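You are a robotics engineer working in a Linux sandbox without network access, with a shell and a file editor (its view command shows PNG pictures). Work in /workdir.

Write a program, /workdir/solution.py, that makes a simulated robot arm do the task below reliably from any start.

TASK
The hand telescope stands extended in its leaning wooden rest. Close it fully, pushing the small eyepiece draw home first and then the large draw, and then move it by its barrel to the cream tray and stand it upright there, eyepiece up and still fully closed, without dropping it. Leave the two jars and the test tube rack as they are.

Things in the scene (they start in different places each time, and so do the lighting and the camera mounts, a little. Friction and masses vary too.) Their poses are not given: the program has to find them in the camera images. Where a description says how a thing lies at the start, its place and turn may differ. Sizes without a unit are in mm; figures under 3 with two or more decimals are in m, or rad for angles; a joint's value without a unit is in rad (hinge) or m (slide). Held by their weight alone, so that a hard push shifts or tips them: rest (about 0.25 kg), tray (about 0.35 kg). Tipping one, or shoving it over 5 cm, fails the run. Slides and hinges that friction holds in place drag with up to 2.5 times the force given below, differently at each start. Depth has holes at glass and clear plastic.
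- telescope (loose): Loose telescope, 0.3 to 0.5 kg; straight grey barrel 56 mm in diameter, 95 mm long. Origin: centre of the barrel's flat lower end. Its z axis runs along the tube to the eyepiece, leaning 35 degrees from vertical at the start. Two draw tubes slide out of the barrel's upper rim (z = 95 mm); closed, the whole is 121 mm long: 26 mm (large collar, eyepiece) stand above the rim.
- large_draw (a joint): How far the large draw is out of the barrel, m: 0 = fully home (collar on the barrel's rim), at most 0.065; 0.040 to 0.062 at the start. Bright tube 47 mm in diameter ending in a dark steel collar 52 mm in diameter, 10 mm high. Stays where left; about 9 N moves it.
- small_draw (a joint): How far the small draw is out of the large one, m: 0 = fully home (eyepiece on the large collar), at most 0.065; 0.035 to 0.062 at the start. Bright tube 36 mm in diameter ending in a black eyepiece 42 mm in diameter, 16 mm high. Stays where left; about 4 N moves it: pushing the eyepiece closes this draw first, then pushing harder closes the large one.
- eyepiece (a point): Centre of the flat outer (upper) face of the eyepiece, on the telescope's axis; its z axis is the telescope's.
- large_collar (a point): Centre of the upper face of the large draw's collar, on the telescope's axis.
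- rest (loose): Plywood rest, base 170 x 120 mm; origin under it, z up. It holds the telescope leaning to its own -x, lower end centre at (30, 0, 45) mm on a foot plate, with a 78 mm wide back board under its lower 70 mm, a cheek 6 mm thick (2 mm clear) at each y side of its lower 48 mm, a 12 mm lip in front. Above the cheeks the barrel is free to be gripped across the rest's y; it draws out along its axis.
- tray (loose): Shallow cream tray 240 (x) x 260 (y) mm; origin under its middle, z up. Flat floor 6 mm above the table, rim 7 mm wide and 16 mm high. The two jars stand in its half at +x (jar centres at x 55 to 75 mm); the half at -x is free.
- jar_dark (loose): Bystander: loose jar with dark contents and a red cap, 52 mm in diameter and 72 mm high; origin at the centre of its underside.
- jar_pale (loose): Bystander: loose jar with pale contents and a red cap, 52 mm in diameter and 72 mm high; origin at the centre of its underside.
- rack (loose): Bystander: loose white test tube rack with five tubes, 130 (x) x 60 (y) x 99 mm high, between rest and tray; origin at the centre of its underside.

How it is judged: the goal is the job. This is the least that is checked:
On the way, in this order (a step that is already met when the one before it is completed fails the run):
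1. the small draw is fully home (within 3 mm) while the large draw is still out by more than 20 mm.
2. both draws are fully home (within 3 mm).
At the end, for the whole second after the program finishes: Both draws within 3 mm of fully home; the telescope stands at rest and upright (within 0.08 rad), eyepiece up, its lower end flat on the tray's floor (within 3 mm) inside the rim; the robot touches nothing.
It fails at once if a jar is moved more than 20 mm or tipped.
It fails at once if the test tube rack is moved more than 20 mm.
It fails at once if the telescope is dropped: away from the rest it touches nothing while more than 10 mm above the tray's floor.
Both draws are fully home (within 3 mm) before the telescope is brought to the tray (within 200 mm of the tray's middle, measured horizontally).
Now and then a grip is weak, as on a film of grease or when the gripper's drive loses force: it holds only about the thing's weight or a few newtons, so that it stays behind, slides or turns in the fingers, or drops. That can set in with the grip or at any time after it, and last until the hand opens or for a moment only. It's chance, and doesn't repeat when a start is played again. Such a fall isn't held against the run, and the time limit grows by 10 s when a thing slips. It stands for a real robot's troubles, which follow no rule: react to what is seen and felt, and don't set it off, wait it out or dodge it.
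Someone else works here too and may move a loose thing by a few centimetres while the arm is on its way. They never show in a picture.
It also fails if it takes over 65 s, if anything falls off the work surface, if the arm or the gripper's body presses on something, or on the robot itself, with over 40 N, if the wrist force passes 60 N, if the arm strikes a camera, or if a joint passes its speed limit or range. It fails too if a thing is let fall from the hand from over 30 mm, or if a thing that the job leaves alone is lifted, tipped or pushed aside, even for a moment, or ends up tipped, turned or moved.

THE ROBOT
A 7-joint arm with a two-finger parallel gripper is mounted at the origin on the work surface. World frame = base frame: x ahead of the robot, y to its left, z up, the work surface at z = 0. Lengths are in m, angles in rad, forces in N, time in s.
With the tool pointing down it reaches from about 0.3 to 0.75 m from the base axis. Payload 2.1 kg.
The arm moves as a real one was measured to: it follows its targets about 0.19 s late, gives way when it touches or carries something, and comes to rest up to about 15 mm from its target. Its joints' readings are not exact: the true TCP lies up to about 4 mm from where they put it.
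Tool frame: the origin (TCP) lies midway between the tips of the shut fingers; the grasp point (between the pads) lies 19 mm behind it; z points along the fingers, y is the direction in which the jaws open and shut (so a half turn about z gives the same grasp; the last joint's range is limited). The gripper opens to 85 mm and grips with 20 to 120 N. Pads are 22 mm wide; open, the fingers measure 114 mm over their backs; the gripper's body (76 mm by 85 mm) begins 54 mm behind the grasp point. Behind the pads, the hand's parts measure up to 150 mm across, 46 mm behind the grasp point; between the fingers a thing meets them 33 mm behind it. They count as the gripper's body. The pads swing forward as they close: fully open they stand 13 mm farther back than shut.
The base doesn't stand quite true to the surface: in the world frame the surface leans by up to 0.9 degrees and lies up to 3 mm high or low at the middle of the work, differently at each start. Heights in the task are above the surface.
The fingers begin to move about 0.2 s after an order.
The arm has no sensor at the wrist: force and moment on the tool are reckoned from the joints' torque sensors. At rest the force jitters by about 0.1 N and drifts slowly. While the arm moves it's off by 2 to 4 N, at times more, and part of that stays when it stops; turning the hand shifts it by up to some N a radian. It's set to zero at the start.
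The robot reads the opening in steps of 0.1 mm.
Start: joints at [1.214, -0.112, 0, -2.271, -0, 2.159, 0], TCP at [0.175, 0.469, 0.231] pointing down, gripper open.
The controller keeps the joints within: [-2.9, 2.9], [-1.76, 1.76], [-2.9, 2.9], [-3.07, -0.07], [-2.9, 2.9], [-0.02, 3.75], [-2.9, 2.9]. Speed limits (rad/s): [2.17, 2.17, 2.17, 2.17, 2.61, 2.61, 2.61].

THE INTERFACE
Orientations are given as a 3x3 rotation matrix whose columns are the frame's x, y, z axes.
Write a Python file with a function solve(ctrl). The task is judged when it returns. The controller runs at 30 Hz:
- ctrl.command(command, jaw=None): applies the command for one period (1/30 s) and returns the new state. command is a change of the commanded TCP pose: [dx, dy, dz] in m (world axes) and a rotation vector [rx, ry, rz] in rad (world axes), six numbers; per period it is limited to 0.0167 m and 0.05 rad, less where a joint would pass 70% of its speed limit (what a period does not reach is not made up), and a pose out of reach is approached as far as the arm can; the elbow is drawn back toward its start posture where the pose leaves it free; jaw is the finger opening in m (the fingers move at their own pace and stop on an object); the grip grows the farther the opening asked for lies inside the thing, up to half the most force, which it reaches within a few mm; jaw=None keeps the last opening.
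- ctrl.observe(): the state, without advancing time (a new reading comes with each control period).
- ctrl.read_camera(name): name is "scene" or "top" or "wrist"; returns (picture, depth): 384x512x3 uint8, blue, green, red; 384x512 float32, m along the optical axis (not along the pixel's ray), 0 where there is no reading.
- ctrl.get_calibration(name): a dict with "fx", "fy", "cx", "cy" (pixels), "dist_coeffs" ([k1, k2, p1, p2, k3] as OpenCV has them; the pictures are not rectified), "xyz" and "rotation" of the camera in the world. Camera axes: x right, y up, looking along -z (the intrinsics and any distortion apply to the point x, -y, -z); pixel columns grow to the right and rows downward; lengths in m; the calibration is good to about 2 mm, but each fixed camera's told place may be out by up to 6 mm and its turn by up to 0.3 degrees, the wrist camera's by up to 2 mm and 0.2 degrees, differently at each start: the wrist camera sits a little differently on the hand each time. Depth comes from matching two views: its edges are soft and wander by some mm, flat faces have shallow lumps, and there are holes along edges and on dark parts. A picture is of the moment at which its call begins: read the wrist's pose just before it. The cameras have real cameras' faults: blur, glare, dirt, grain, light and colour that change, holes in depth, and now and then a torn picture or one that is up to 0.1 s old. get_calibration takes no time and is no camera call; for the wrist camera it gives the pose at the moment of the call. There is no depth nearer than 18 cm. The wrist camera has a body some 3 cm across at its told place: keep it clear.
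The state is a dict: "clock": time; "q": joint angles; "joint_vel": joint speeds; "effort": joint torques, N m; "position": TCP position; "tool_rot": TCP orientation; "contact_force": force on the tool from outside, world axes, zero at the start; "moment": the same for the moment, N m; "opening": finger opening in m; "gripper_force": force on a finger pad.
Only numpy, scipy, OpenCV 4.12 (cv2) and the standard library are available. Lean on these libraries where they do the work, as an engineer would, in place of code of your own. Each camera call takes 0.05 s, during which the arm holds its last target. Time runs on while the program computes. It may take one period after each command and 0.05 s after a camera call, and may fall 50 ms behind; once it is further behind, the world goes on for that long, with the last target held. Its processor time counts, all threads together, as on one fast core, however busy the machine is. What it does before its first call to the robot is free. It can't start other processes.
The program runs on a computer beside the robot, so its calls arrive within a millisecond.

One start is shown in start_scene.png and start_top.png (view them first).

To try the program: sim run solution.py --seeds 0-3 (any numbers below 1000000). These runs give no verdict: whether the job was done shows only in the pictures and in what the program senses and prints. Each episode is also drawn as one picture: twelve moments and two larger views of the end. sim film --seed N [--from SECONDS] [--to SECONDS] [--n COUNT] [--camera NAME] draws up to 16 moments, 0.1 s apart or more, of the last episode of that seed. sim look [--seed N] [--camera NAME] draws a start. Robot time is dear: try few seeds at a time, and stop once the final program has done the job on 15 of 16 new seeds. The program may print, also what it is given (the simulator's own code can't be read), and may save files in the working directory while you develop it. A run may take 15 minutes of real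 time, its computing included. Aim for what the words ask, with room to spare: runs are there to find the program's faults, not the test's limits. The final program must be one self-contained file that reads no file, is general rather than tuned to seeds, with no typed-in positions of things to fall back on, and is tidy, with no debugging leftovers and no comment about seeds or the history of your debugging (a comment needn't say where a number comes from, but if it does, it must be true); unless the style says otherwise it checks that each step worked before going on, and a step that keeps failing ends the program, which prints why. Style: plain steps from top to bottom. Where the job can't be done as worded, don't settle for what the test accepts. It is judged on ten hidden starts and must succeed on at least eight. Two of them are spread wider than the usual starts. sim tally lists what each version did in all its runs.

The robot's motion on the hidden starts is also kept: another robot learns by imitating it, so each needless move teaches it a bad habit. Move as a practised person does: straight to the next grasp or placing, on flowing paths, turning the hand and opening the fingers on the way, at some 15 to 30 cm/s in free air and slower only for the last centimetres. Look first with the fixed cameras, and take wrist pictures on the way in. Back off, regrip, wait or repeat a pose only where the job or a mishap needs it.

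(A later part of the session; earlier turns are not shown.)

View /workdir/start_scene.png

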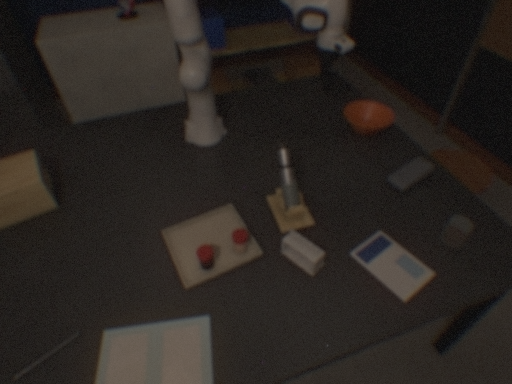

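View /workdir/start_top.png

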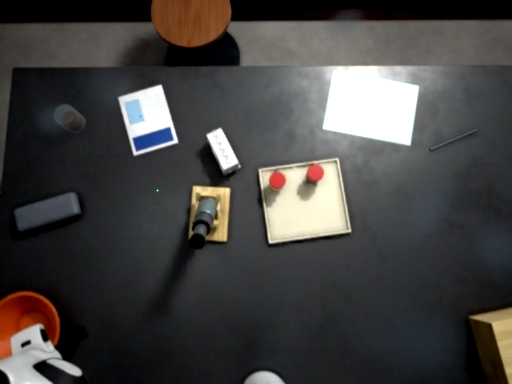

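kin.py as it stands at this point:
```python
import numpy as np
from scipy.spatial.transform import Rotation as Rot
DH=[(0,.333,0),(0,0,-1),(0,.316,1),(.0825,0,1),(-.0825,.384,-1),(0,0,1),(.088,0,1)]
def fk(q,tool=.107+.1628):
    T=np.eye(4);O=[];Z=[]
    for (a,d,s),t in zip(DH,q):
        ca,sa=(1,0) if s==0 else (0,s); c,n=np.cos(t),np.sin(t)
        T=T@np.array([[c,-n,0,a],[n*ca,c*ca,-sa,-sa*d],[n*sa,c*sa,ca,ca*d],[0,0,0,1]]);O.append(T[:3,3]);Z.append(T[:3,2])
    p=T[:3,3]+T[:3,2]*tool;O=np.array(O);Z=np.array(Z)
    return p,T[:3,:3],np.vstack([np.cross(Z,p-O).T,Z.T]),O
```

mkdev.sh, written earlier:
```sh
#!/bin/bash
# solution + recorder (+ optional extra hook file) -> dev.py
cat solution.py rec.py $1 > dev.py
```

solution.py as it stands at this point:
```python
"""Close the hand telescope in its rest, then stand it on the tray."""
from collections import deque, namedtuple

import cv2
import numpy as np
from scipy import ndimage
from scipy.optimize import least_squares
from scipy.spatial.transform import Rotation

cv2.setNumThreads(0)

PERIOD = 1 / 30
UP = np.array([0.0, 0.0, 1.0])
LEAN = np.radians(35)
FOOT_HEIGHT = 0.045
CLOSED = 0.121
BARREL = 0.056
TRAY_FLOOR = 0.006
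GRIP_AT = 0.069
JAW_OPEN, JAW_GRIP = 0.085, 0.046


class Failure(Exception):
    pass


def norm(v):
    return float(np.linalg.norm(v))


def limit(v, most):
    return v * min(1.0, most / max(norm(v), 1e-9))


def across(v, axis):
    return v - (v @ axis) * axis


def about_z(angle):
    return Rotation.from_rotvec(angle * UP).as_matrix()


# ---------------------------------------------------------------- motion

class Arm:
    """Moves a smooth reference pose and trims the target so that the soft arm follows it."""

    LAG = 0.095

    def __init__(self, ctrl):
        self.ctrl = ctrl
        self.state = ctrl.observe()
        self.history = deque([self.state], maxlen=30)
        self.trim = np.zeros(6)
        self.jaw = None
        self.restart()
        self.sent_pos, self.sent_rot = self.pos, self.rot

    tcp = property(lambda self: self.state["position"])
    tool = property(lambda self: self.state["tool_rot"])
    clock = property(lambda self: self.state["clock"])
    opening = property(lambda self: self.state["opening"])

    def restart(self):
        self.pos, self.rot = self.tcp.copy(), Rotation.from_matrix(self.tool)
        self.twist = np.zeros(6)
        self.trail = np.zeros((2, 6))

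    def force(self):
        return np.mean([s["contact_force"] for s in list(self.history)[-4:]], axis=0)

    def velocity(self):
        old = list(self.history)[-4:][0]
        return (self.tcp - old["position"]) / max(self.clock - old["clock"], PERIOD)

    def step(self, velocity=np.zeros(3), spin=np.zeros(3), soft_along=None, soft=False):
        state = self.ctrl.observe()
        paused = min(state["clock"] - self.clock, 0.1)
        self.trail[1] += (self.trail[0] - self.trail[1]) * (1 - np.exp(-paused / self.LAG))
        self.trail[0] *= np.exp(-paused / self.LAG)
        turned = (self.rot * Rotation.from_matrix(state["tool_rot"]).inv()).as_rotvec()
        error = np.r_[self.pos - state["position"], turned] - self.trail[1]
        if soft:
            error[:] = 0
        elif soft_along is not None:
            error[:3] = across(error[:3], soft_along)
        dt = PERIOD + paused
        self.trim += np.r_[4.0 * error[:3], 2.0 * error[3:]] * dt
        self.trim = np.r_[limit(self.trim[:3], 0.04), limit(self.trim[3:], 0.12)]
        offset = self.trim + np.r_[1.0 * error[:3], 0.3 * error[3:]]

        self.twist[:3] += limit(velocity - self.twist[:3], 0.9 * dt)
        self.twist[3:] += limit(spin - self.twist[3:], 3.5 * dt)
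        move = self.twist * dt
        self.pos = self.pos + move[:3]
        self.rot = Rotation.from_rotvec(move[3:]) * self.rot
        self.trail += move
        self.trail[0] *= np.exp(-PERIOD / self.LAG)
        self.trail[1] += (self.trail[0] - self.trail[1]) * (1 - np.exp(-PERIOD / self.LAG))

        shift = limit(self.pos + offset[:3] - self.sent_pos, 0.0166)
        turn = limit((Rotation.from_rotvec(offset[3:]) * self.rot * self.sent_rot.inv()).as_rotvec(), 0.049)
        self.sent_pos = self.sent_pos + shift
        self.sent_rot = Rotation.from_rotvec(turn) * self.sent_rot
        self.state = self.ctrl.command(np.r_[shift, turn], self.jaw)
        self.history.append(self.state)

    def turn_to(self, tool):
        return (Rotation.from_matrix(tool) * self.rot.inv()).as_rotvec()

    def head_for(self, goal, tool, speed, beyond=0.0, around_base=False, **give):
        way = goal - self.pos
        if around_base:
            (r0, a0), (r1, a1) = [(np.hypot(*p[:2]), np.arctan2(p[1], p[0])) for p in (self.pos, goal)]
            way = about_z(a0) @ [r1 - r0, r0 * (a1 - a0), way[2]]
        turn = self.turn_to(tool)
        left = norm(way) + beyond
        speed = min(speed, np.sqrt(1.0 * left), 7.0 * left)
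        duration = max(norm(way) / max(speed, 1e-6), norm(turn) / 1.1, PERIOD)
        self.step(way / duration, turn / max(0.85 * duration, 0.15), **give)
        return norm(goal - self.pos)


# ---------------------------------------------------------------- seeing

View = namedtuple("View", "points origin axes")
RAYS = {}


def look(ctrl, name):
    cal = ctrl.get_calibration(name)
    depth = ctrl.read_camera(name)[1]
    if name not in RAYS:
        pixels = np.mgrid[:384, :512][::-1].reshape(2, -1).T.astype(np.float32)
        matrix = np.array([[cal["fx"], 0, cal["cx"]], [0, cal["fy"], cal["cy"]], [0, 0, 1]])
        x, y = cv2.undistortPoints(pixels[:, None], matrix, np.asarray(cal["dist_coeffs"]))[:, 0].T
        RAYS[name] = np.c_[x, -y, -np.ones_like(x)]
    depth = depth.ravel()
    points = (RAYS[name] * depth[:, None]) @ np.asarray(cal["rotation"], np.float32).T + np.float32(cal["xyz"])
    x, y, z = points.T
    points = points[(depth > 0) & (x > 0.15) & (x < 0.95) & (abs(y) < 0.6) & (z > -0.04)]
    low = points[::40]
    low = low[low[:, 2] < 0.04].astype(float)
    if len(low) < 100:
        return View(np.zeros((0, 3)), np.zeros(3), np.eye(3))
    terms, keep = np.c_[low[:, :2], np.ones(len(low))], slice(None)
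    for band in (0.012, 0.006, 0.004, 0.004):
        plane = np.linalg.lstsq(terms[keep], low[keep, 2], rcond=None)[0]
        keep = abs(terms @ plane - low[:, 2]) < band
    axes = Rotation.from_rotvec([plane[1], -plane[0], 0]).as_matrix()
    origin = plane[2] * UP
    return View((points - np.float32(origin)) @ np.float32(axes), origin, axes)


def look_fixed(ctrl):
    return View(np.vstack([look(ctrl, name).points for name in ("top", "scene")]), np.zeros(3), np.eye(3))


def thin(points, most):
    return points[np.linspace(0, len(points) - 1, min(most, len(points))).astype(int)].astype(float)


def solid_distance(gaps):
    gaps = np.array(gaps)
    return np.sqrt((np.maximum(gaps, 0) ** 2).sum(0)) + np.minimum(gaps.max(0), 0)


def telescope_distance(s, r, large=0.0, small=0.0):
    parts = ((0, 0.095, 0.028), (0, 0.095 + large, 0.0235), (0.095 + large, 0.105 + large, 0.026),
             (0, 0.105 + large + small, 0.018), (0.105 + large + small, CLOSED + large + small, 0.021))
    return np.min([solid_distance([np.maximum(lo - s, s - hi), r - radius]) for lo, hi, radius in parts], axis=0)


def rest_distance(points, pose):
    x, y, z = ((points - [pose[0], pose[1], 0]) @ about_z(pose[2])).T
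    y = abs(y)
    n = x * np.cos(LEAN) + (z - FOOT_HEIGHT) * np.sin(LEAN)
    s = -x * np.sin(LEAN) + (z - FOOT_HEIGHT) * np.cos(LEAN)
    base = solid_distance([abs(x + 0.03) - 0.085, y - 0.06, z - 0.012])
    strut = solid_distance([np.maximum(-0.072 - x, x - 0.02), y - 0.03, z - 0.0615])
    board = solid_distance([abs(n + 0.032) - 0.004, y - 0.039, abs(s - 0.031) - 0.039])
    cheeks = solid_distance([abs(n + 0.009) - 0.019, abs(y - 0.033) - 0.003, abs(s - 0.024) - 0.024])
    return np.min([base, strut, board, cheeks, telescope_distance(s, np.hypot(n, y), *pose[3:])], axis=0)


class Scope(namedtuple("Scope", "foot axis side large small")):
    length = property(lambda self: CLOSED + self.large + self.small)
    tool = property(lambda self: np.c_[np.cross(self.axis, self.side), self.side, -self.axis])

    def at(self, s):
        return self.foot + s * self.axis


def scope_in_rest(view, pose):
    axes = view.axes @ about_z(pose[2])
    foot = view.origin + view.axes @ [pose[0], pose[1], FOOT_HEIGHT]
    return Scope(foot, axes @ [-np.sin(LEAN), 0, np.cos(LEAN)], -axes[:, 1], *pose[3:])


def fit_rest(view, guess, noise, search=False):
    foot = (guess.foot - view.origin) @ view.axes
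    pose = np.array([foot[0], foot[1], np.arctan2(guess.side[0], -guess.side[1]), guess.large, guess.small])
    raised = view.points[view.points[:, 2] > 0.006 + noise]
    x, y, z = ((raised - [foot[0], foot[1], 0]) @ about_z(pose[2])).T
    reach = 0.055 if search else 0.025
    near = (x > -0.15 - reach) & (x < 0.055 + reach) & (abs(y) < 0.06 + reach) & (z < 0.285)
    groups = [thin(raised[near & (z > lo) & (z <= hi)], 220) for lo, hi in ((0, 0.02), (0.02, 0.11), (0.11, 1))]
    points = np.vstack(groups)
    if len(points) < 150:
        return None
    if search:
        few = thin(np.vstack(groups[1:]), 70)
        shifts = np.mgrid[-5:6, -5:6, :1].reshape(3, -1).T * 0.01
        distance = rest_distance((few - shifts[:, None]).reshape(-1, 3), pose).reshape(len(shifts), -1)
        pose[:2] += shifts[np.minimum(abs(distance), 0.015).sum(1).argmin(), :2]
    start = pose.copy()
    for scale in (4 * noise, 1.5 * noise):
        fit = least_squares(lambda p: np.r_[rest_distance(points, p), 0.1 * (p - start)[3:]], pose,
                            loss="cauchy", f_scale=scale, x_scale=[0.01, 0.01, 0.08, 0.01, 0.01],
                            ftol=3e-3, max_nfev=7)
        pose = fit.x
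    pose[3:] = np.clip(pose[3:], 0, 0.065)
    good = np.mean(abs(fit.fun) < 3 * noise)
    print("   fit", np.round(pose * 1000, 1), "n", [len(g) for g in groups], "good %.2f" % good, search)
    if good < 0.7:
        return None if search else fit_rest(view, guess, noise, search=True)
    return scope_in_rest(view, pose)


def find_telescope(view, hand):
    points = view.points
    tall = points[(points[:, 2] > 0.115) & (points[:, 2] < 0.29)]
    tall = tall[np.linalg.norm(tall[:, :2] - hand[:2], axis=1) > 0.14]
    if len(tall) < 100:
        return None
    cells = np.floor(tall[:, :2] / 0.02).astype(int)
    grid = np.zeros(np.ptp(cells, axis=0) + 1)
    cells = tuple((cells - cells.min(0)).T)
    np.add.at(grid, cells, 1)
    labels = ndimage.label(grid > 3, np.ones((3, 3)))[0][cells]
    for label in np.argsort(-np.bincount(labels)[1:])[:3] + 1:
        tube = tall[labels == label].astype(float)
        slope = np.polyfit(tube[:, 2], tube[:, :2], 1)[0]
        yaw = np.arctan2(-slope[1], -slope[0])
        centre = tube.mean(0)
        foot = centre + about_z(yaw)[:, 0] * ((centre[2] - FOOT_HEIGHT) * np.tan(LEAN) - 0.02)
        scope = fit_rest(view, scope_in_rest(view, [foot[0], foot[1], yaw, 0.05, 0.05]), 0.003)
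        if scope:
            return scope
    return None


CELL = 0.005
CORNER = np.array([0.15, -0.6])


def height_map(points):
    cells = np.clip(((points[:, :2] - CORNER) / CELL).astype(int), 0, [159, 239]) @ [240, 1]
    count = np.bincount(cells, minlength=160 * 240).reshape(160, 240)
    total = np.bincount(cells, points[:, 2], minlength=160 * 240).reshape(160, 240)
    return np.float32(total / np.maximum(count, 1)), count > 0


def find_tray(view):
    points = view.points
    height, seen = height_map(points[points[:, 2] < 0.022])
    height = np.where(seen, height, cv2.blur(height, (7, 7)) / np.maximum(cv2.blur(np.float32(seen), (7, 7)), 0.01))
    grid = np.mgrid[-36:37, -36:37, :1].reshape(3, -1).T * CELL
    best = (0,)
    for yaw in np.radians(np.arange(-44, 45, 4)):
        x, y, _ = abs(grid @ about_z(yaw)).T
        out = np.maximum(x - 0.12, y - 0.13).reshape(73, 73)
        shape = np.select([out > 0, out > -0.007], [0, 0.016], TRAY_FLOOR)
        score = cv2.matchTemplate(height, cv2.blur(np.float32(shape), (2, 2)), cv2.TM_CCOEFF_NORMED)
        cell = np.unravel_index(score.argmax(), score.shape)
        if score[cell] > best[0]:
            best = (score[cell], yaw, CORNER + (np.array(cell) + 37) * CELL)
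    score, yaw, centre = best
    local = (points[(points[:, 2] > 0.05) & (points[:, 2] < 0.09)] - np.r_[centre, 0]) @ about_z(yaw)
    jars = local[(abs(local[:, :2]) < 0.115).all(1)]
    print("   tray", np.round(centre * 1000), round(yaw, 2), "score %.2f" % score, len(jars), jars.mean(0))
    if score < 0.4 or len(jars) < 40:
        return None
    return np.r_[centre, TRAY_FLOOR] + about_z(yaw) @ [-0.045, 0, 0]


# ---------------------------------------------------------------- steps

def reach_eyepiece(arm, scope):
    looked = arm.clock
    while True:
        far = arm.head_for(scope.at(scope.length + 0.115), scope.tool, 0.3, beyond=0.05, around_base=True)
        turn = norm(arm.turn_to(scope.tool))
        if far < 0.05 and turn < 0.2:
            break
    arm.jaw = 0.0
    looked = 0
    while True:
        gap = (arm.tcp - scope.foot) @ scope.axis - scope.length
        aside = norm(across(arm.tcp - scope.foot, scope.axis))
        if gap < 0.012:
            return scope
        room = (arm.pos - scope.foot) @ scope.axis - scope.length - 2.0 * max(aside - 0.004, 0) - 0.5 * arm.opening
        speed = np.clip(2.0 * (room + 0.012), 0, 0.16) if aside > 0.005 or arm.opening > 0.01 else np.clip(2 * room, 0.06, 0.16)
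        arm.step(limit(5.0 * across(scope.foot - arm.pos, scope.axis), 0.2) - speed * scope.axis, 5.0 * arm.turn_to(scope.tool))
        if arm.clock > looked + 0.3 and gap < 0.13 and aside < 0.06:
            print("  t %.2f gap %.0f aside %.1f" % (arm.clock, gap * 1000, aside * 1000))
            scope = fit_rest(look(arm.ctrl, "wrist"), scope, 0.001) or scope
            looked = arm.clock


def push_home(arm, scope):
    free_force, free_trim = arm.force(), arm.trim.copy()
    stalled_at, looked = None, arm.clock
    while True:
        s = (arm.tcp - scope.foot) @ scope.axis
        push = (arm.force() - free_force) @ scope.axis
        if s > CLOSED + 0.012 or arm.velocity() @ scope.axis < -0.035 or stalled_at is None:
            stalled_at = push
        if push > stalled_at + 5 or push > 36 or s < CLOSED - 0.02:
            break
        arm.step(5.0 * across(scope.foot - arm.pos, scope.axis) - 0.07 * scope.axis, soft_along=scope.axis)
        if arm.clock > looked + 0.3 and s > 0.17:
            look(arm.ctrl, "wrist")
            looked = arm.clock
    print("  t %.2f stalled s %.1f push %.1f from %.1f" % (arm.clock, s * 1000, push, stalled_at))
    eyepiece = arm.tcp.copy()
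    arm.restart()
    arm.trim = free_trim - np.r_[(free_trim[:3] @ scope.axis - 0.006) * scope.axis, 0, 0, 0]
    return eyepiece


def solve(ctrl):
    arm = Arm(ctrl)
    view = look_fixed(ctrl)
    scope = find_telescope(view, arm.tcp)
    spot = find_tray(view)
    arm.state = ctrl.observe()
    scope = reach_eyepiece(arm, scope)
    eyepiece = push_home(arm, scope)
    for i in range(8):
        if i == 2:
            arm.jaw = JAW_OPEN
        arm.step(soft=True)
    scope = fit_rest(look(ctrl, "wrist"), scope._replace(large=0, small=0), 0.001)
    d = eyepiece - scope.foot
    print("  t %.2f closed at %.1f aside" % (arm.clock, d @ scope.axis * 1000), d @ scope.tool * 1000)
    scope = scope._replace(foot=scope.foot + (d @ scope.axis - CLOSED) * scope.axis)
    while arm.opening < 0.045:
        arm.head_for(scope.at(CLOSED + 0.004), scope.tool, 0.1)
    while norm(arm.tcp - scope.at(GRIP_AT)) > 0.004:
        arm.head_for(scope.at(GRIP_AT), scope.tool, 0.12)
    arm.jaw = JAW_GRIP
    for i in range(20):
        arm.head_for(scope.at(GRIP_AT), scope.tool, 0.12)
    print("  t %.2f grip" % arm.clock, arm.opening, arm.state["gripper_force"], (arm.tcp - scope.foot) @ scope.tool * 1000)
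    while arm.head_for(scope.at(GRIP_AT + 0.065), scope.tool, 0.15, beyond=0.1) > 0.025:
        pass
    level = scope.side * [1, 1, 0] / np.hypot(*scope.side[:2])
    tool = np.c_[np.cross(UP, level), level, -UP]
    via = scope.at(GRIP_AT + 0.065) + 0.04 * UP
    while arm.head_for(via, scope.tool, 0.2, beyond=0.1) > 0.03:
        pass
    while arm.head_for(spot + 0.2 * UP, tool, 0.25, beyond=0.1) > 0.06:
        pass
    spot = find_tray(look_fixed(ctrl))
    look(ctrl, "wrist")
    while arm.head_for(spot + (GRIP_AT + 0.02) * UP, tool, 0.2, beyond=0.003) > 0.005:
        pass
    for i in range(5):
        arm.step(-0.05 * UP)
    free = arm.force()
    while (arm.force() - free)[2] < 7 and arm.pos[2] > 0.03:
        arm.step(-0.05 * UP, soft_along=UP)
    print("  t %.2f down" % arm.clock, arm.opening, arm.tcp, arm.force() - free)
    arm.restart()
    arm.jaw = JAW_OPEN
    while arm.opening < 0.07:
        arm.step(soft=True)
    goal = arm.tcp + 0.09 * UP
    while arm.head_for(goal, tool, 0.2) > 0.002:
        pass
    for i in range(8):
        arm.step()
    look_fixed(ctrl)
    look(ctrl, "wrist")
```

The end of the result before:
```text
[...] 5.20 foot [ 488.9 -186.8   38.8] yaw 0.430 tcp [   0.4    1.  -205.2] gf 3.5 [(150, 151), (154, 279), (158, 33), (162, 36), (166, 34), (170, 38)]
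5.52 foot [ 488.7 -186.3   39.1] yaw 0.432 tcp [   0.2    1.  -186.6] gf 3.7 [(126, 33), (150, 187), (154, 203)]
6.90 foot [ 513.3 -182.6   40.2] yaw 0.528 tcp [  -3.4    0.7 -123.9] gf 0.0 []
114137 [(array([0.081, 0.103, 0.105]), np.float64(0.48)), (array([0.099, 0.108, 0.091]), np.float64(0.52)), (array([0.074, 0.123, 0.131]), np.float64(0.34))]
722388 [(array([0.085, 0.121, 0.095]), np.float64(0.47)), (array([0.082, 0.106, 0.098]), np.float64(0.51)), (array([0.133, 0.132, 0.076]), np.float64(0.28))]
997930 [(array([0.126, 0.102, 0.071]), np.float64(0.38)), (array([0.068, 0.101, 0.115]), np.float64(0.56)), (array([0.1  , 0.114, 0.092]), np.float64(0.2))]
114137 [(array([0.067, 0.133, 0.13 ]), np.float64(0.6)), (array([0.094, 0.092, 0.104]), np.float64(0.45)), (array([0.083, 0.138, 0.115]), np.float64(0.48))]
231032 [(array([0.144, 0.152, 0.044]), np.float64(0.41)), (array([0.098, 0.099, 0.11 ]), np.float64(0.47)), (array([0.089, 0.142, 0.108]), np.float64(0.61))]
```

```bash
cd /workdir; cat > t10.py <<'E'
import pickle,glob,numpy as np
from kin import *
from scipy import signal
from scipy.optimize import least_squares
np.set_printoptions(precision=3,suppress=True,linewidth=220)
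runs=[]
for f in glob.glob('data/r*.pkl'):
    log,fr=pickle.load(open(f,'rb')); s0=fr[0][2]; R=Rot.from_matrix(s0['tool_rot']); Rs=[]
    for l in log: R=Rot.from_rotvec(l[1][3:])*R; Rs.append(R.as_matrix())
    runs.append(([l[0] for l in log],s0['position']+np.cumsum([l[1][:3] for l in log],0),Rs))
for f in glob.glob('data/e1*.pkl'):
    p,log,fr=pickle.load(open(f,'rb')); runs.append(([l[0] for l in log],np.array([l[1] for l in log]),[l[2] for l in log]))
A=[];Y=[];FF=[]
for S,C,Rs in runs:
    t=np.array([s['clock'] for s in S]); gf=np.array([s['gripper_force'] for s in S]); op=np.array([s['opening'] for s in S]); F=np.array([s['contact_force'] for s in S])
    on=np.where((gf>2)&(op<.002))[0]; F0=F[on[0]-12:on[0]-2].mean(0)
    if 1: print('gf vs F',np.polyfit(gf[on],[-(F[i]-F0)@S[i]['tool_rot'][:,2] for i in on],1))
    for i in range(on[0]-40,on[-1]-3):
        j=np.searchsorted(t,t[i]-.19+1/30)
        _,_,J,_=fk(S[i]['q'],.281); qd=np.mean([S[k]['joint_vel'] for k in (i-1,i,i+1)],0)
        if np.linalg.norm(J[:3]@qd)<.015: continue
        d=np.r_[C[j]-S[i]['position'],Rot.from_matrix(Rs[j]@S[i]['tool_rot'].T).as_rotvec()]
        f=-(F[i-1:i+2].mean(0)-F0)*(gf[i]>1); tau=J[:3].T@f
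        W=np.array([1,1,1,.3,.3,.3])[:,None]
        A.append(W*np.hstack([J*tau,J*np.tanh(qd/.008)])); Y.append(W[:,0]*d); FF.append(f)
A=np.vstack(A);Y=np.concatenate(Y)
f=least_squares(lambda x:A@x-Y,np.zeros(14),loss='soft_l1',f_scale=.002)
print('K',1/f.x[:7],'fric',f.x[7:]); print(np.std(Y.reshape(-1,6),0)*1e3,np.std(f.fun.reshape(-1,6),0)*1e3)
for S,C,Rs in runs:
    s=[s for s in S if s['gripper_force']>2][20]; J=fk(s['q'],.281)[2][:3]; R=s['tool_rot']; Cm=R.T@(J*f.x[:7])@J.T@R*1000; print(Cm.round(2).tolist(), Cm@[-.35,0,1])
E
python3 t10.py
```

```text
gf vs F [ 2.03  -0.974]
gf vs F [1.901 2.114]
gf vs F [1.941 1.144]
gf vs F [ 2.173 -1.111]
gf vs F [1.979 0.956]
gf vs F [ 1.961 -0.917]
K [ 377.925  446.688  747.673  290.831   79.39  -137.819  -11.011] fric [0.007 0.01  0.006 0.005 0.016 0.028 0.02 ]
[ 6.279  7.847 14.943  2.987  6.387  4.436] [4.457 5.513 7.087 3.585 4.077 2.932]
[[0.98, 0.3, -0.25], [0.3, 0.62, -0.54], [-0.25, -0.54, 0.44]] [-0.593 -0.642  0.531]
[[1.07, -0.65, -0.31], [-0.65, 0.49, 0.61], [-0.31, 0.61, 0.77]] [-0.681  0.842  0.88 ]
[[1.91, -0.36, -0.08], [-0.36, 0.32, 0.76], [-0.08, 0.76, 1.34]] [-0.752  0.887  1.373]
[[1.78, 0.63, -0.16], [0.63, 0.33, -0.64], [-0.16, -0.64, 1.26]] [-0.779 -0.861  1.31 ]
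[[2.02, -0.3, -0.1], [-0.3, 0.19, 0.7], [-0.1, 0.7, 1.42]] [-0.807  0.804  1.452]
[[1.45, -0.3, 0.44], [-0.3, 0.14, -0.59], [0.44, -0.59, 0.94]] [-0.071 -0.488  0.785]
```

```bash
cd /workdir; cat >> t10.py <<'E'
print('--- prior')
k0=1/np.array([400,450,500,300,100,100,50.])
f=least_squares(lambda x:np.r_[A@x-Y,(x[:7]/k0-1)*.004],np.r_[k0,np.ones(7)*.01],loss='soft_l1',f_scale=.004,bounds=(0,1))
print('K',1/f.x[:7],'fric',f.x[7:]); print(np.std(f.fun[:-7].reshape(-1,6),0)*1e3)
for S,C,Rs in runs:
    s=[s for s in S if s['gripper_force']>2][20]; J=fk(s['q'],.281)[2][:3]; R=s['tool_rot']; Cm=R.T@(J*f.x[:7])@J.T@R*1000; print(Cm.round(2).tolist(), Cm@[-.5,0,1])
E
python3 t10.py | sed -n '/prior/,$p'
```

```text
--- prior
K [4.785e+02 4.079e+02 9.893e+02 3.282e+02 7.400e+01 2.879e+13 5.000e+01] fric [0.008 0.011 0.007 0.006 0.016 0.031 0.021]
[4.512 5.445 7.215 3.522 4.174 2.88 ]
[[0.88, 0.3, -0.27], [0.3, 1.03, -0.62], [-0.27, -0.62, 0.45]] [-0.707 -0.768  0.58 ]
[[1.08, -0.45, -0.29], [-0.45, 0.86, 0.69], [-0.29, 0.69, 0.77]] [-0.823  0.92   0.91 ]
[[1.73, -0.26, -0.18], [-0.26, 0.75, 0.83], [-0.18, 0.83, 1.3]] [-1.045  0.961  1.391]
[[1.71, 0.45, -0.22], [0.45, 0.72, -0.72], [-0.22, -0.72, 1.22]] [-1.076 -0.943  1.326]
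[[1.84, -0.23, -0.2], [-0.23, 0.64, 0.77], [-0.2, 0.77, 1.38]] [-1.123  0.884  1.476]
[[1.25, -0.19, 0.33], [-0.19, 0.63, -0.67], [0.33, -0.67, 0.86]] [-0.29  -0.578  0.69 ]
```

```bash
cd /workdir; cat > ed1.py <<'E'
import re
s=open('solution.py').read()
a=s.index('class Arm:'); b=s.index('    def turn_to')
s=s[:a]+'''LINKS = ((0, 0.333, 0), (0, 0, -1), (0, 0.316, 1), (0.0825, 0, 1), (-0.0825, 0.384, -1), (0, 0, 1), (0.088, 0, 1))
TOOL_LENGTH = 0.281
JOINT_STIFFNESS = np.array([450, 420, 800, 300, 100, 300, 100])


def kinematics(q):
    """TCP position, tool rotation, Jacobian and joint origins at the joint angles q."""
    pos, rot, origins, axes = np.zeros(3), np.eye(3), [], []
    for (a, d, twist), angle in zip(LINKS, q):
        if twist:
            rot = rot @ [[1, 0, 0], [0, 0, -twist], [0, twist, 0]]
        pos = pos + rot @ [a, 0, d]
        rot = rot @ about_z(angle)
        origins.append(pos)
        axes.append(rot[:, 2])
    pos = pos + TOOL_LENGTH * rot[:, 2]
    return pos, rot, np.hstack([np.cross(axes, pos - origins), axes]).T, np.array(origins)


class Arm:
    """Moves a smooth reference pose and trims the target so that the soft arm follows it."""

    def __init__(self, ctrl):
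        self.ctrl = ctrl
        self.state = ctrl.observe()
        self.history = deque([self.state], maxlen=4)
        self.trim = np.zeros(6)
        self.jaw = None
        self.restart()
        self.sent_pos, self.sent_rot = self.pos, self.rot

    tcp = property(lambda self: self.state["position"])
    tool = property(lambda self: self.state["tool_rot"])
    clock = property(lambda self: self.state["clock"])
    opening = property(lambda self: self.state["opening"])

    def restart(self):
        self.pos, self.rot = self.tcp.copy(), Rotation.from_matrix(self.tool)
        self.twist = np.zeros(6)
        self.trail = deque([(self.clock, self.pos, self.rot)])

    def force(self):
        return np.mean([s["contact_force"] for s in self.history], axis=0)

    def velocity(self):
        old = self.history[0]
        return (self.tcp - old["position"]) / max(self.clock - old["clock"], PERIOD)

    def compliance(self):
        jacobian = kinematics(self.state["q"])[2][:3]
        return (jacobian / JOINT_STIFFNESS) @ jacobian.T

    def step(self, velocity=np.zeros(3), spin=np.zeros(3), touching=False, preload=np.zeros(3)):
        state = self.ctrl.observe()
        dt = PERIOD + min(state["clock"] - self.clock, 0.06)
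        while len(self.trail) > 1 and self.trail[1][0] < state["clock"] - LAG + PERIOD / 2:
            self.trail.popleft()
        if not touching:
            _, pos, rot = self.trail[0]
            error = np.r_[pos - state["position"], (rot * Rotation.from_matrix(state["tool_rot"]).inv()).as_rotvec()]
            self.trim += np.r_[2.6 * error[:3], 1.2 * error[3:]] * dt / (1 + (norm(self.twist[:3]) / 0.2) ** 2)
            self.trim = np.r_[limit(self.trim[:3], 0.025), limit(self.trim[3:], 0.08)]

        self.twist[:3] += limit(velocity - self.twist[:3], 0.8 * dt)
        self.twist[3:] += limit(spin - self.twist[3:], 3.0 * dt)
        self.pos = self.pos + self.twist[:3] * dt
        self.rot = Rotation.from_rotvec(self.twist[3:] * dt) * self.rot
        self.trail.append((state["clock"], self.pos, self.rot))

        shift = limit(self.pos + self.trim[:3] + preload - self.sent_pos, 0.0166)
        turn = limit((Rotation.from_rotvec(self.trim[3:]) * self.rot * self.sent_rot.inv()).as_rotvec(), 0.049)
        self.sent_pos = self.sent_pos + shift
        self.sent_rot = Rotation.from_rotvec(turn) * self.sent_rot
        self.state = self.ctrl.command(np.r_[shift, turn], self.jaw)
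        self.history.append(self.state)

'''+s[b:]
s=s.replace("PERIOD = 1 / 30\n","PERIOD = 1 / 30\nLAG = 0.2\n")
s=s.replace("way = about_z(a0) @ [r1 - r0, r0 * (a1 - a0), way[2]]","way = (way + about_z(a0) @ [r1 - r0, r0 * (a1 - a0), way[2]]) / 2")
s=s.replace("np.sqrt(1.0 * left), 7.0 * left","np.sqrt(0.8 * left), 6.0 * left")
s=s.replace("    return Rotation.from_rotvec(angle * UP).as_matrix()","    c, s = np.cos(angle), np.sin(angle)\n    return np.array([[c, -s, 0], [s, c, 0], [0, 0, 1]])")
s=s.replace('''        if scope:
            return scope
''','''        if scope:
            length = np.percentile((tube - scope.foot) @ scope.axis, 95)
            return scope._replace(small=length - CLOSED - scope.large)
''')
a=s.index('def reach_eyepiece'); b=s.index('    d = eyepiece - scope.foot')
s=s[:a]+'''def reach_eyepiece(arm, scope):
    arm.jaw = 0.0
    while arm.head_for(scope.at(scope.length + 0.1), scope.tool, 0.3, beyond=0.03, around_base=True) > 0.035:
        pass
    fits, looked, sure = [], 0, False
    while True:
        gap = (arm.pos - scope.foot) @ scope.axis - scope.length
        aside = norm(across(arm.tcp - scope.foot, scope.axis))
        ready = sure and aside < 0.005
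        if gap < 0.012 and ready:
            return scope
        room = gap - (0 if ready else 0.012 + aside)
        speed = np.clip(2.5 * room, 0.05 * ready, 0.15)
        arm.step(limit(4.0 * across(scope.foot - arm.pos, scope.axis), 0.2) - speed * scope.axis, 5.0 * arm.turn_to(scope.tool))
        if arm.clock > looked + 0.2 and (aside < 0.03 or fits):
            print("  t %.2f gap %.0f aside %.1f" % (arm.clock, gap * 1000, aside * 1000))
            fit = fit_rest(look(arm.ctrl, "wrist"), scope, 0.001)
            looked = arm.clock
            if fit:
                fits = fits[-2:] + [fit]
                apart = [[norm(across(a.at(0.2) - b.at(0.2), a.axis)) for a in fits] for b in fits]
                best = len(fits) - 1 - np.argmin(np.sum(apart, axis=1)[::-1])
                scope = fits[best]
                sure = len(fits) > 1 and np.sort(apart[-1])[1] < 0.003


def push_home(arm, scope):
    sliding, looked, preload = 0.0, arm.clock, np.zeros(3)
    heading = -scope.axis - 0.5 * scope.tool[:, 0]
    plateau = []
    while True:
        s = (arm.tcp - scope.foot) @ scope.axis
        push = 2 * arm.state["gripper_force"]
        plateau.append((s, push))
        if s > CLOSED + 0.012:
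            sliding = push
        if push > sliding + 5 or push > 36 or s < CLOSED - 0.02:
            break
        soon = s - 0.012
        expected = 0 if soon > scope.length else 6 if soon > CLOSED + scope.large else 11 if soon > CLOSED + 0.006 else push + 5
        preload += 0.4 * (across(arm.compliance() @ heading, scope.axis) * max(push, expected) - preload)
        speed = np.clip(3.0 * (s - CLOSED - 0.008), 0.03, 0.07)
        arm.step(4.0 * across(scope.foot - arm.pos, scope.axis) - speed * scope.axis, touching=True, preload=preload)
        if arm.clock > looked + 0.4 and s > 0.15:
            look(arm.ctrl, "wrist")
            looked = arm.clock
    P = np.array(plateau)
    print("  t %.2f stalled s %.1f push %.1f from %.1f" % (arm.clock, s * 1000, push, sliding), "DRAGS",
          np.median(P[(P[:, 0] < scope.length - 0.01) & (P[:, 0] > scope.length - 0.03), 1]).round(1), np.median(P[(P[:, 0] < 0.155) & (P[:, 0] > 0.135), 1]).round(1))
    arm.restart()
    arm.trim[:3] = across(arm.trim[:3], scope.axis) + 0.006 * scope.axis


def solve(ctrl):
    arm = Arm(ctrl)
    view = look_fixed(ctrl)
    scope = find_telescope(view, arm.tcp)
    spot = find_tray(view)
    arm.state = ctrl.observe()
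    scope = reach_eyepiece(arm, scope)
    push_home(arm, scope)
    for i in range(8):
        if i == 2:
            arm.jaw = JAW_OPEN
        arm.step(touching=True)
        if i == 3:
            eyepiece = arm.tcp
    old = scope
    scope = fit_rest(look(ctrl, "wrist"), scope._replace(large=0, small=0), 0.001)
    print("  SHOVE", (scope.foot - old.foot) * 1000)
'''+s[b:]
s=s.replace("soft_along=UP","touching=True").replace("soft=True","touching=True")
s=s.replace('''    print("  t %.2f down"''','''    print("  OPENINGS", arm.opening)
    print("  t %.2f down"''')
open('solution.py','w').write(s)
E
python3 ed1.py; ./mkdev.sh; sim run dev.py --seeds 4-11 | grep -v picture
```

```text
seed 4: ran (15.2 s)
  peaks (forces smoothed over 0.04 s; joint_speed as a share of its limit): {'wrist_N': 17.31, 'joint_speed': 0.48}
  printed:
       fit [647.1 270.2 -10.7  54.7  52.3] n [220, 220, 220] good 0.92 False
       tray [ 605. -295.] -0.14 score 0.77 906 [0.069 0.018 0.072]
      t 1.63 gap 92 aside 23.7
       fit [656.7 270.2 -23.1  55.6  38.6] n [220, 220, 220] good 0.96 False
      t 1.85 gap 65 aside 11.8
       fit [656.6 269.8 -27.5  55.6  38.4] n [220, 220, 220] good 0.95 False
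      t 2.07 gap 47 aside 12.9
       fit [660.5 270.4 -31.1  55.3  38.8] n [220, 220, 220] good 0.97 False
      t 2.28 gap 37 aside 8.8
       fit [660.3 271.9 -28.5  55.5  38.4] n [220, 220, 220] good 0.97 False
      t 2.50 gap 30 aside 2.0
       fit [657.4 270.6 -33.   55.1  38.5] n [220, 220, 220] good 0.97 False
      t 2.72 gap 12 aside 1.1
       fit [655.  270.5 -33.6  55.   38.5] n [220, 220, 220] good 0.97 False
      t 4.72 stalled s 123.8 push 24.4 from 11.6 DRAGS 6.3 11.7
       fit [657.4 270.2 -47.5   0.    0. ] n [220, 220, 23] good 0.98 False
      SHOVE [ 0.064 -0.564 -0.504]
      t 4.98 closed at 124.4 aside [   0.565   -1.373 -124.391]
      t 7.97 grip 0.054285 66.53279542922974 [ -0.895   0.75  -68.191]
       tray [ 605. -295.] -0.14 score 0.74 856 [0.068 0.025 0.072]
      OPENINGS 0.054285
      t 12.28 down 0.054285 [ 0.565 -0.287  0.08 ] [-1.736  1.966  7.145]
    key 170243
seed 5: ran (14.1 s)
  peaks (forces smoothed over 0.04 s; joint_speed as a share of its limit): {'wrist_N': 27.25, 'joint_speed': 0.7}
  printed:
       fit [ 501.3 -306.1 -673.4   54.6   41.8] n [220, 220, 220] good 0.89 False
       tray [485. 145.] -0.21 score 0.73 759 [0.07  0.01  0.072]
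      t 2.80 gap 93 aside 26.3
       fit [ 506.7 -306.7 -677.8   59.8   36.6] n [220, 220, 220] good 0.96 False
      t 3.02 gap 68 aside 4.4
       fit [ 506.1 -308.4 -678.1   60.3   36.3] n [220, 220, 220] good 0.95 False
      t 3.23 gap 40 aside 2.7
       fit [ 506.9 -306.1 -666.    60.    36.5] n [220, 220, 220] good 0.95 False
      t 3.45 gap 22 aside 5.0
       fit [ 511.1 -308.3 -661.5   60.4   51.9] n [220, 220, 220] good 0.94 False
      t 5.75 stalled s 120.8 push 27.6 from 11.6 DRAGS 8.1 11.6
       fit [ 506.4 -306.6 -690.4    0.     0. ] n [220, 220, 29] good 0.97 False
      SHOVE [-0.362 -0.651 -2.995]
      t 6.02 closed at 123.1 aside [   0.995    4.626 -123.062]
      t 7.87 grip 0.054495 64.01477336883545 [  2.124  -0.713 -64.646]
       tray [485. 145.] -0.21 score 0.69 772 [0.068 0.005 0.071]
      OPENINGS 0.054495
      t 11.25 down 0.054495 [0.447 0.133 0.073] [-2.364 -1.024  8.006]
    key 022763
seed 6: ran (14.23 s)
  peaks (forces smoothed over 0.04 s; joint_speed as a share of its limit): {'wrist_N': 16.22, 'joint_speed': 0.48}
  printed:
       fit [ 705.6  129.2 -321.4   50.7   56.7] n [220, 220, 220] good 0.90 False
       tray [ 640. -275.] -0.07 score 0.79 960 [0.066 0.001 0.072]
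      t 1.97 gap 94 aside 28.4
       fit [ 714.3  123.9 -340.3   54.3   38.4] n [220, 220, 220] good 0.95 False
      t 2.18 gap 68 aside 16.0
       fit [ 709.4  129.5 -338.6   55.    53.9] n [220, 220, 220] good 0.95 False
      t 2.40 gap 37 aside 7.4
       fit [ 709.2  130.6 -340.    54.5   54.2] n [220, 220, 220] good 0.94 False
      t 2.62 gap 25 aside 2.5
       fit [ 708.9  130.1 -341.9   54.3   54.4] n [220, 220, 220] good 0.92 False
      t 2.83 gap 13 aside 1.1
       fit [ 708.8  129.9 -356.4   54.2   54.6] n [220, 220, 220] good 0.95 False
      t 5.38 stalled s 115.4 push 23.5 from 11.5 DRAGS 8.1 11.5
       fit [ 715.1  126.9 -366.3    0.     0. ] n [220, 220, 34] good 0.99 False
      SHOVE [ 5.823 -3.778 -1.641]
      t 5.65 closed at 120.4 aside [  -7.341    1.872 -120.39 ]
      t 7.47 grip 0.054495 64.97518658638 [  2.94   -1.823 -64.553]
       tray [ 640. -275.] -0.07 score 0.73 718 [0.068 0.007 0.072]
      OPENINGS 0.054495
      t 11.32 down 0.054495 [ 0.599 -0.27   0.074] [ 0.776 -0.392  7.396]
    key 565787
seed 7: ran (16.08 s)
  peaks (forces smoothed over 0.04 s; joint_speed as a share of its limit): {'wrist_N': 14.53, 'joint_speed': 0.67}
  printed:
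       fit [ 592.2 -298.5 -727.2   52.5   51.1] n [220, 220, 220] good 0.93 False
       tray [515. 300.] 0.14 score 0.72 777 [0.068 0.008 0.072]
      t 2.87 gap 92 aside 25.9
       fit [ 596.  -301.9 -757.5   53.7   36.2] n [220, 220, 220] good 0.96 False
      t 3.08 gap 64 aside 6.5
       fit [ 596.4 -301.4 -754.3   53.6   36.5] n [220, 220, 220] good 0.97 False
      t 3.30 gap 41 aside 5.3
       fit [ 596.8 -300.5 -744.8   54.1   35.9] n [220, 220, 220] good 0.97 False
      t 3.52 gap 27 aside 3.3
       fit [ 595.7 -300.8 -759.2   54.2   35.6] n [220, 220, 220] good 0.95 False
      t 3.73 gap 15 aside 0.5
       fit [ 595.  -300.2 -761.4   53.3   36.1] n [220, 220, 220] good 0.97 False
      t 5.80 stalled s 119.3 push 22.3 from 10.2 DRAGS 4.7 10.2
       fit [ 597.1 -303.1 -787.4    0.     0. ] n [220, 220, 18] good 0.99 False
      SHOVE [ 1.407 -2.482 -2.014]
      t 6.07 closed at 122.0 aside [  -1.752    1.525 -121.953]
      t 9.15 grip 0.05418 64.85992670059204 [ -0.55   -0.029 -70.643]
       tray [515. 300.] 0.14 score 0.69 797 [0.067 0.009 0.072]
      OPENINGS 0.05418
      t 13.20 down 0.05418 [0.472 0.295 0.082] [-2.25  -0.627  7.74 ]
    key 734555
seed 8: ran (15.67 s)
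  peaks (forces smoothed over 0.04 s; joint_speed as a share of its limit): {'wrist_N': 19.22, 'joint_speed': 0.7}
  printed:
       fit [581.1 293.4 271.6  47.3  61. ] n [220, 220, 220] good 0.94 False
       tray [ 640. -310.] -0.07 score 0.77 1026 [ 0.062 -0.011  0.072]
      t 1.50 gap 94 aside 29.6
       fit [580.9 298.8 306.1  49.4  42.6] n [220, 220, 220] good 0.96 False
      t 1.72 gap 67 aside 4.1
       fit [581.  298.5 304.3  49.3  42.7] n [220, 220, 220] good 0.95 False
      t 1.93 gap 41 aside 6.4
       fit [583.1 299.7 305.6  48.7  43.1] n [220, 220, 220] good 0.97 False
      t 2.15 gap 31 aside 9.3
       fit [579.1 299.4 306.5  48.9  42.6] n [220, 220, 220] good 0.97 False
      t 2.37 gap 29 aside 6.2
       fit [578.9 298.9 306.4  58.9  32.5] n [220, 220, 220] good 0.96 False
      t 2.58 gap 14 aside 0.7
       fit [578.2 299.3 307.8  48.7  39.3] n [220, 220, 220] good 0.97 False
      t 4.95 stalled s 115.1 push 18.3 from 11.6 DRAGS 9.5 11.6
       fit [590.4 302.5 283.7   0.    0. ] n [220, 220, 19] good 0.97 False
      SHOVE [11.703  3.6   -1.702]
      t 5.22 closed at 123.0 aside [  -2.559   -0.22  -122.972]
      t 8.27 grip 0.054285 64.75144386291504 [ -1.225   1.362 -68.62 ]
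       tray [ 640. -310.] -0.07 score 0.73 952 [ 0.062 -0.018  0.072]
      OPENINGS 0.054285
      t 12.82 down 0.054285 [ 0.597 -0.291  0.077] [ 1.503 -1.254  7.119]
    key 207472
seed 9: ran (15.8 s)
  peaks (forces smoothed over 0.04 s; joint_speed as a share of its limit): {'wrist_N': 19.34, 'joint_speed': 0.71}
  printed:
       fit [ 644.8 -110.2   79.1   53.3   65. ] n [220, 220, 220] good 0.90 False
       tray [585. 255.] 0.14 score 0.71 811 [ 0.061 -0.     0.071]
      t 2.70 gap 92 aside 23.4
       fit [ 643.8 -113.2  109.8   61.6   61.6] n [220, 220, 220] good 0.95 False
      t 2.92 gap 64 aside 7.2
       fit [ 644.1 -114.   103.1   61.9   61.4] n [220, 220, 220] good 0.96 False
      t 3.13 gap 44 aside 5.4
       fit [ 646.7 -111.2  115.8   62.2   60.9] n [220, 220, 220] good 0.96 False
      t 3.35 gap 28 aside 3.2
       fit [ 644.5 -113.3  100.6   61.6   61.6] n [220, 220, 220] good 0.96 False
      t 3.57 gap 16 aside 0.4
       fit [ 645.1 -112.1  105.    61.2   61. ] n [220, 220, 220] good 0.97 False
      t 6.28 stalled s 123.9 push 17.4 from 11.3 DRAGS 7.0 11.5
       fit [ 650.8 -110.8  113.8    0.     0. ] n [220, 220, 38] good 0.98 False
      SHOVE [3.855 0.299 4.848]
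      t 6.55 closed at 121.5 aside [   0.237    2.08  -121.515]
      t 9.63 grip 0.054285 65.93360781669617 [  0.129   0.112 -68.123]
       tray [575. 255.] 0.14 score 0.61 826 [ 0.071 -0.002  0.071]
      OPENINGS 0.054285
      t 12.92 down 0.054285 [0.533 0.228 0.074] [-3.494 -2.607  7.396]
    key 598428
seed 10: ran (15.08 s)
  peaks (forces smoothed over 0.04 s; joint_speed as a share of its limit): {'wrist_N': 16.75, 'joint_speed': 0.44}
  printed:
       fit [ 673.5  174.1 -293.9   52.5   52.2] n [220, 220, 220] good 0.93 False
       tray [ 505. -310.] 0.14 score 0.76 913 [ 0.071 -0.002  0.071]
      t 1.80 gap 95 aside 29.5
       fit [ 689.7  154.3 -321.4    0.    65. ] n [220, 220, 220] good 0.90 False
      t 2.02 gap 109 aside 22.0
       fit [ 678.5  170.8 -276.7    0.    65. ] n [220, 220, 220] good 0.88 False
      t 2.23 gap 73 aside 7.3
       fit [ 678.2  169.5 -295.4    1.4   65. ] n [220, 220, 220] good 0.92 False
      t 2.45 gap 49 aside 5.9
       fit [ 678.2  171.1 -283.1   65.    25.8] n [220, 220, 220] good 0.90 False
      t 2.67 gap 32 aside 4.0
       fit [ 677.7  170.4 -297.6    8.8   65. ] n [220, 220, 220] good 0.85 False
      t 4.70 stalled s 118.7 push 18.8 from 11.6 DRAGS 7.9 11.6
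       fit [ 686.5  169.1 -313.1    0.     0. ] n [220, 220, 88] good 0.97 False
      SHOVE [ 8.37  -2.113 -1.217]
      t 4.97 closed at 124.5 aside [  -5.358    4.675 -124.501]
      t 8.02 grip 0.05418 65.33200979232788 [ -0.044  -0.124 -70.543]
       tray [ 505. -310.] 0.14 score 0.69 856 [ 0.071 -0.     0.071]
      OPENINGS 0.05418
      t 12.20 down 0.05418 [ 0.463 -0.317  0.079] [-1.224  0.812  7.975]
    key 671899
seed 11: ran (14.6 s)
  peaks (forces smoothed over 0.04 s; joint_speed as a share of its limit): {'wrist_N': 19.95, 'joint_speed': 0.53}
  printed:
       fit [ 563.6  154.6 -882.3   54.1   44.8] n [220, 220, 220] good 0.90 False
       tray [ 650. -235.] -0.14 score 0.80 965 [0.07  0.001 0.072]
      t 2.10 gap 91 aside 25.2
       fit [ 582.4  155.5 -889.3   63.2   38.4] n [220, 220, 220] good 0.96 False
      t 2.32 gap 67 aside 9.3
       fit [ 582.6  155.  -886.8   63.9   37.5] n [220, 220, 220] good 0.94 False
      t 2.53 gap 46 aside 4.9
       fit [ 582.7  155.4 -887.6   62.8   38.5] n [220, 220, 220] good 0.96 False
      t 2.75 gap 26 aside 2.4
       fit [ 582.5  156.  -887.2   62.9   38.5] n [220, 220, 220] good 0.97 False
      t 2.97 gap 14 aside 2.1
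       fit [ 580.7  156.2 -894.8   62.7   37.4] n [220, 220, 220] good 0.95 False
      t 5.32 stalled s 122.7 push 17.8 from 11.6 DRAGS 8.2 11.7
       fit [ 580.5  155.  -866.7    0.     0. ] n [220, 220, 29] good 0.97 False
      SHOVE [-1.807 -1.094 -1.455]
      t 5.58 closed at 123.7 aside [  -0.062   -0.654 -123.651]
      t 7.67 grip 0.054285 64.85077500343323 [  0.534  -3.228 -68.644]
       tray [ 650. -235.] -0.14 score 0.75 956 [ 0.069 -0.001  0.073]
      OPENINGS 0.054285
      t 11.68 down 0.054285 [ 0.611 -0.226  0.075] [-1.142  0.761  7.366]
    key 186873
8 run
```

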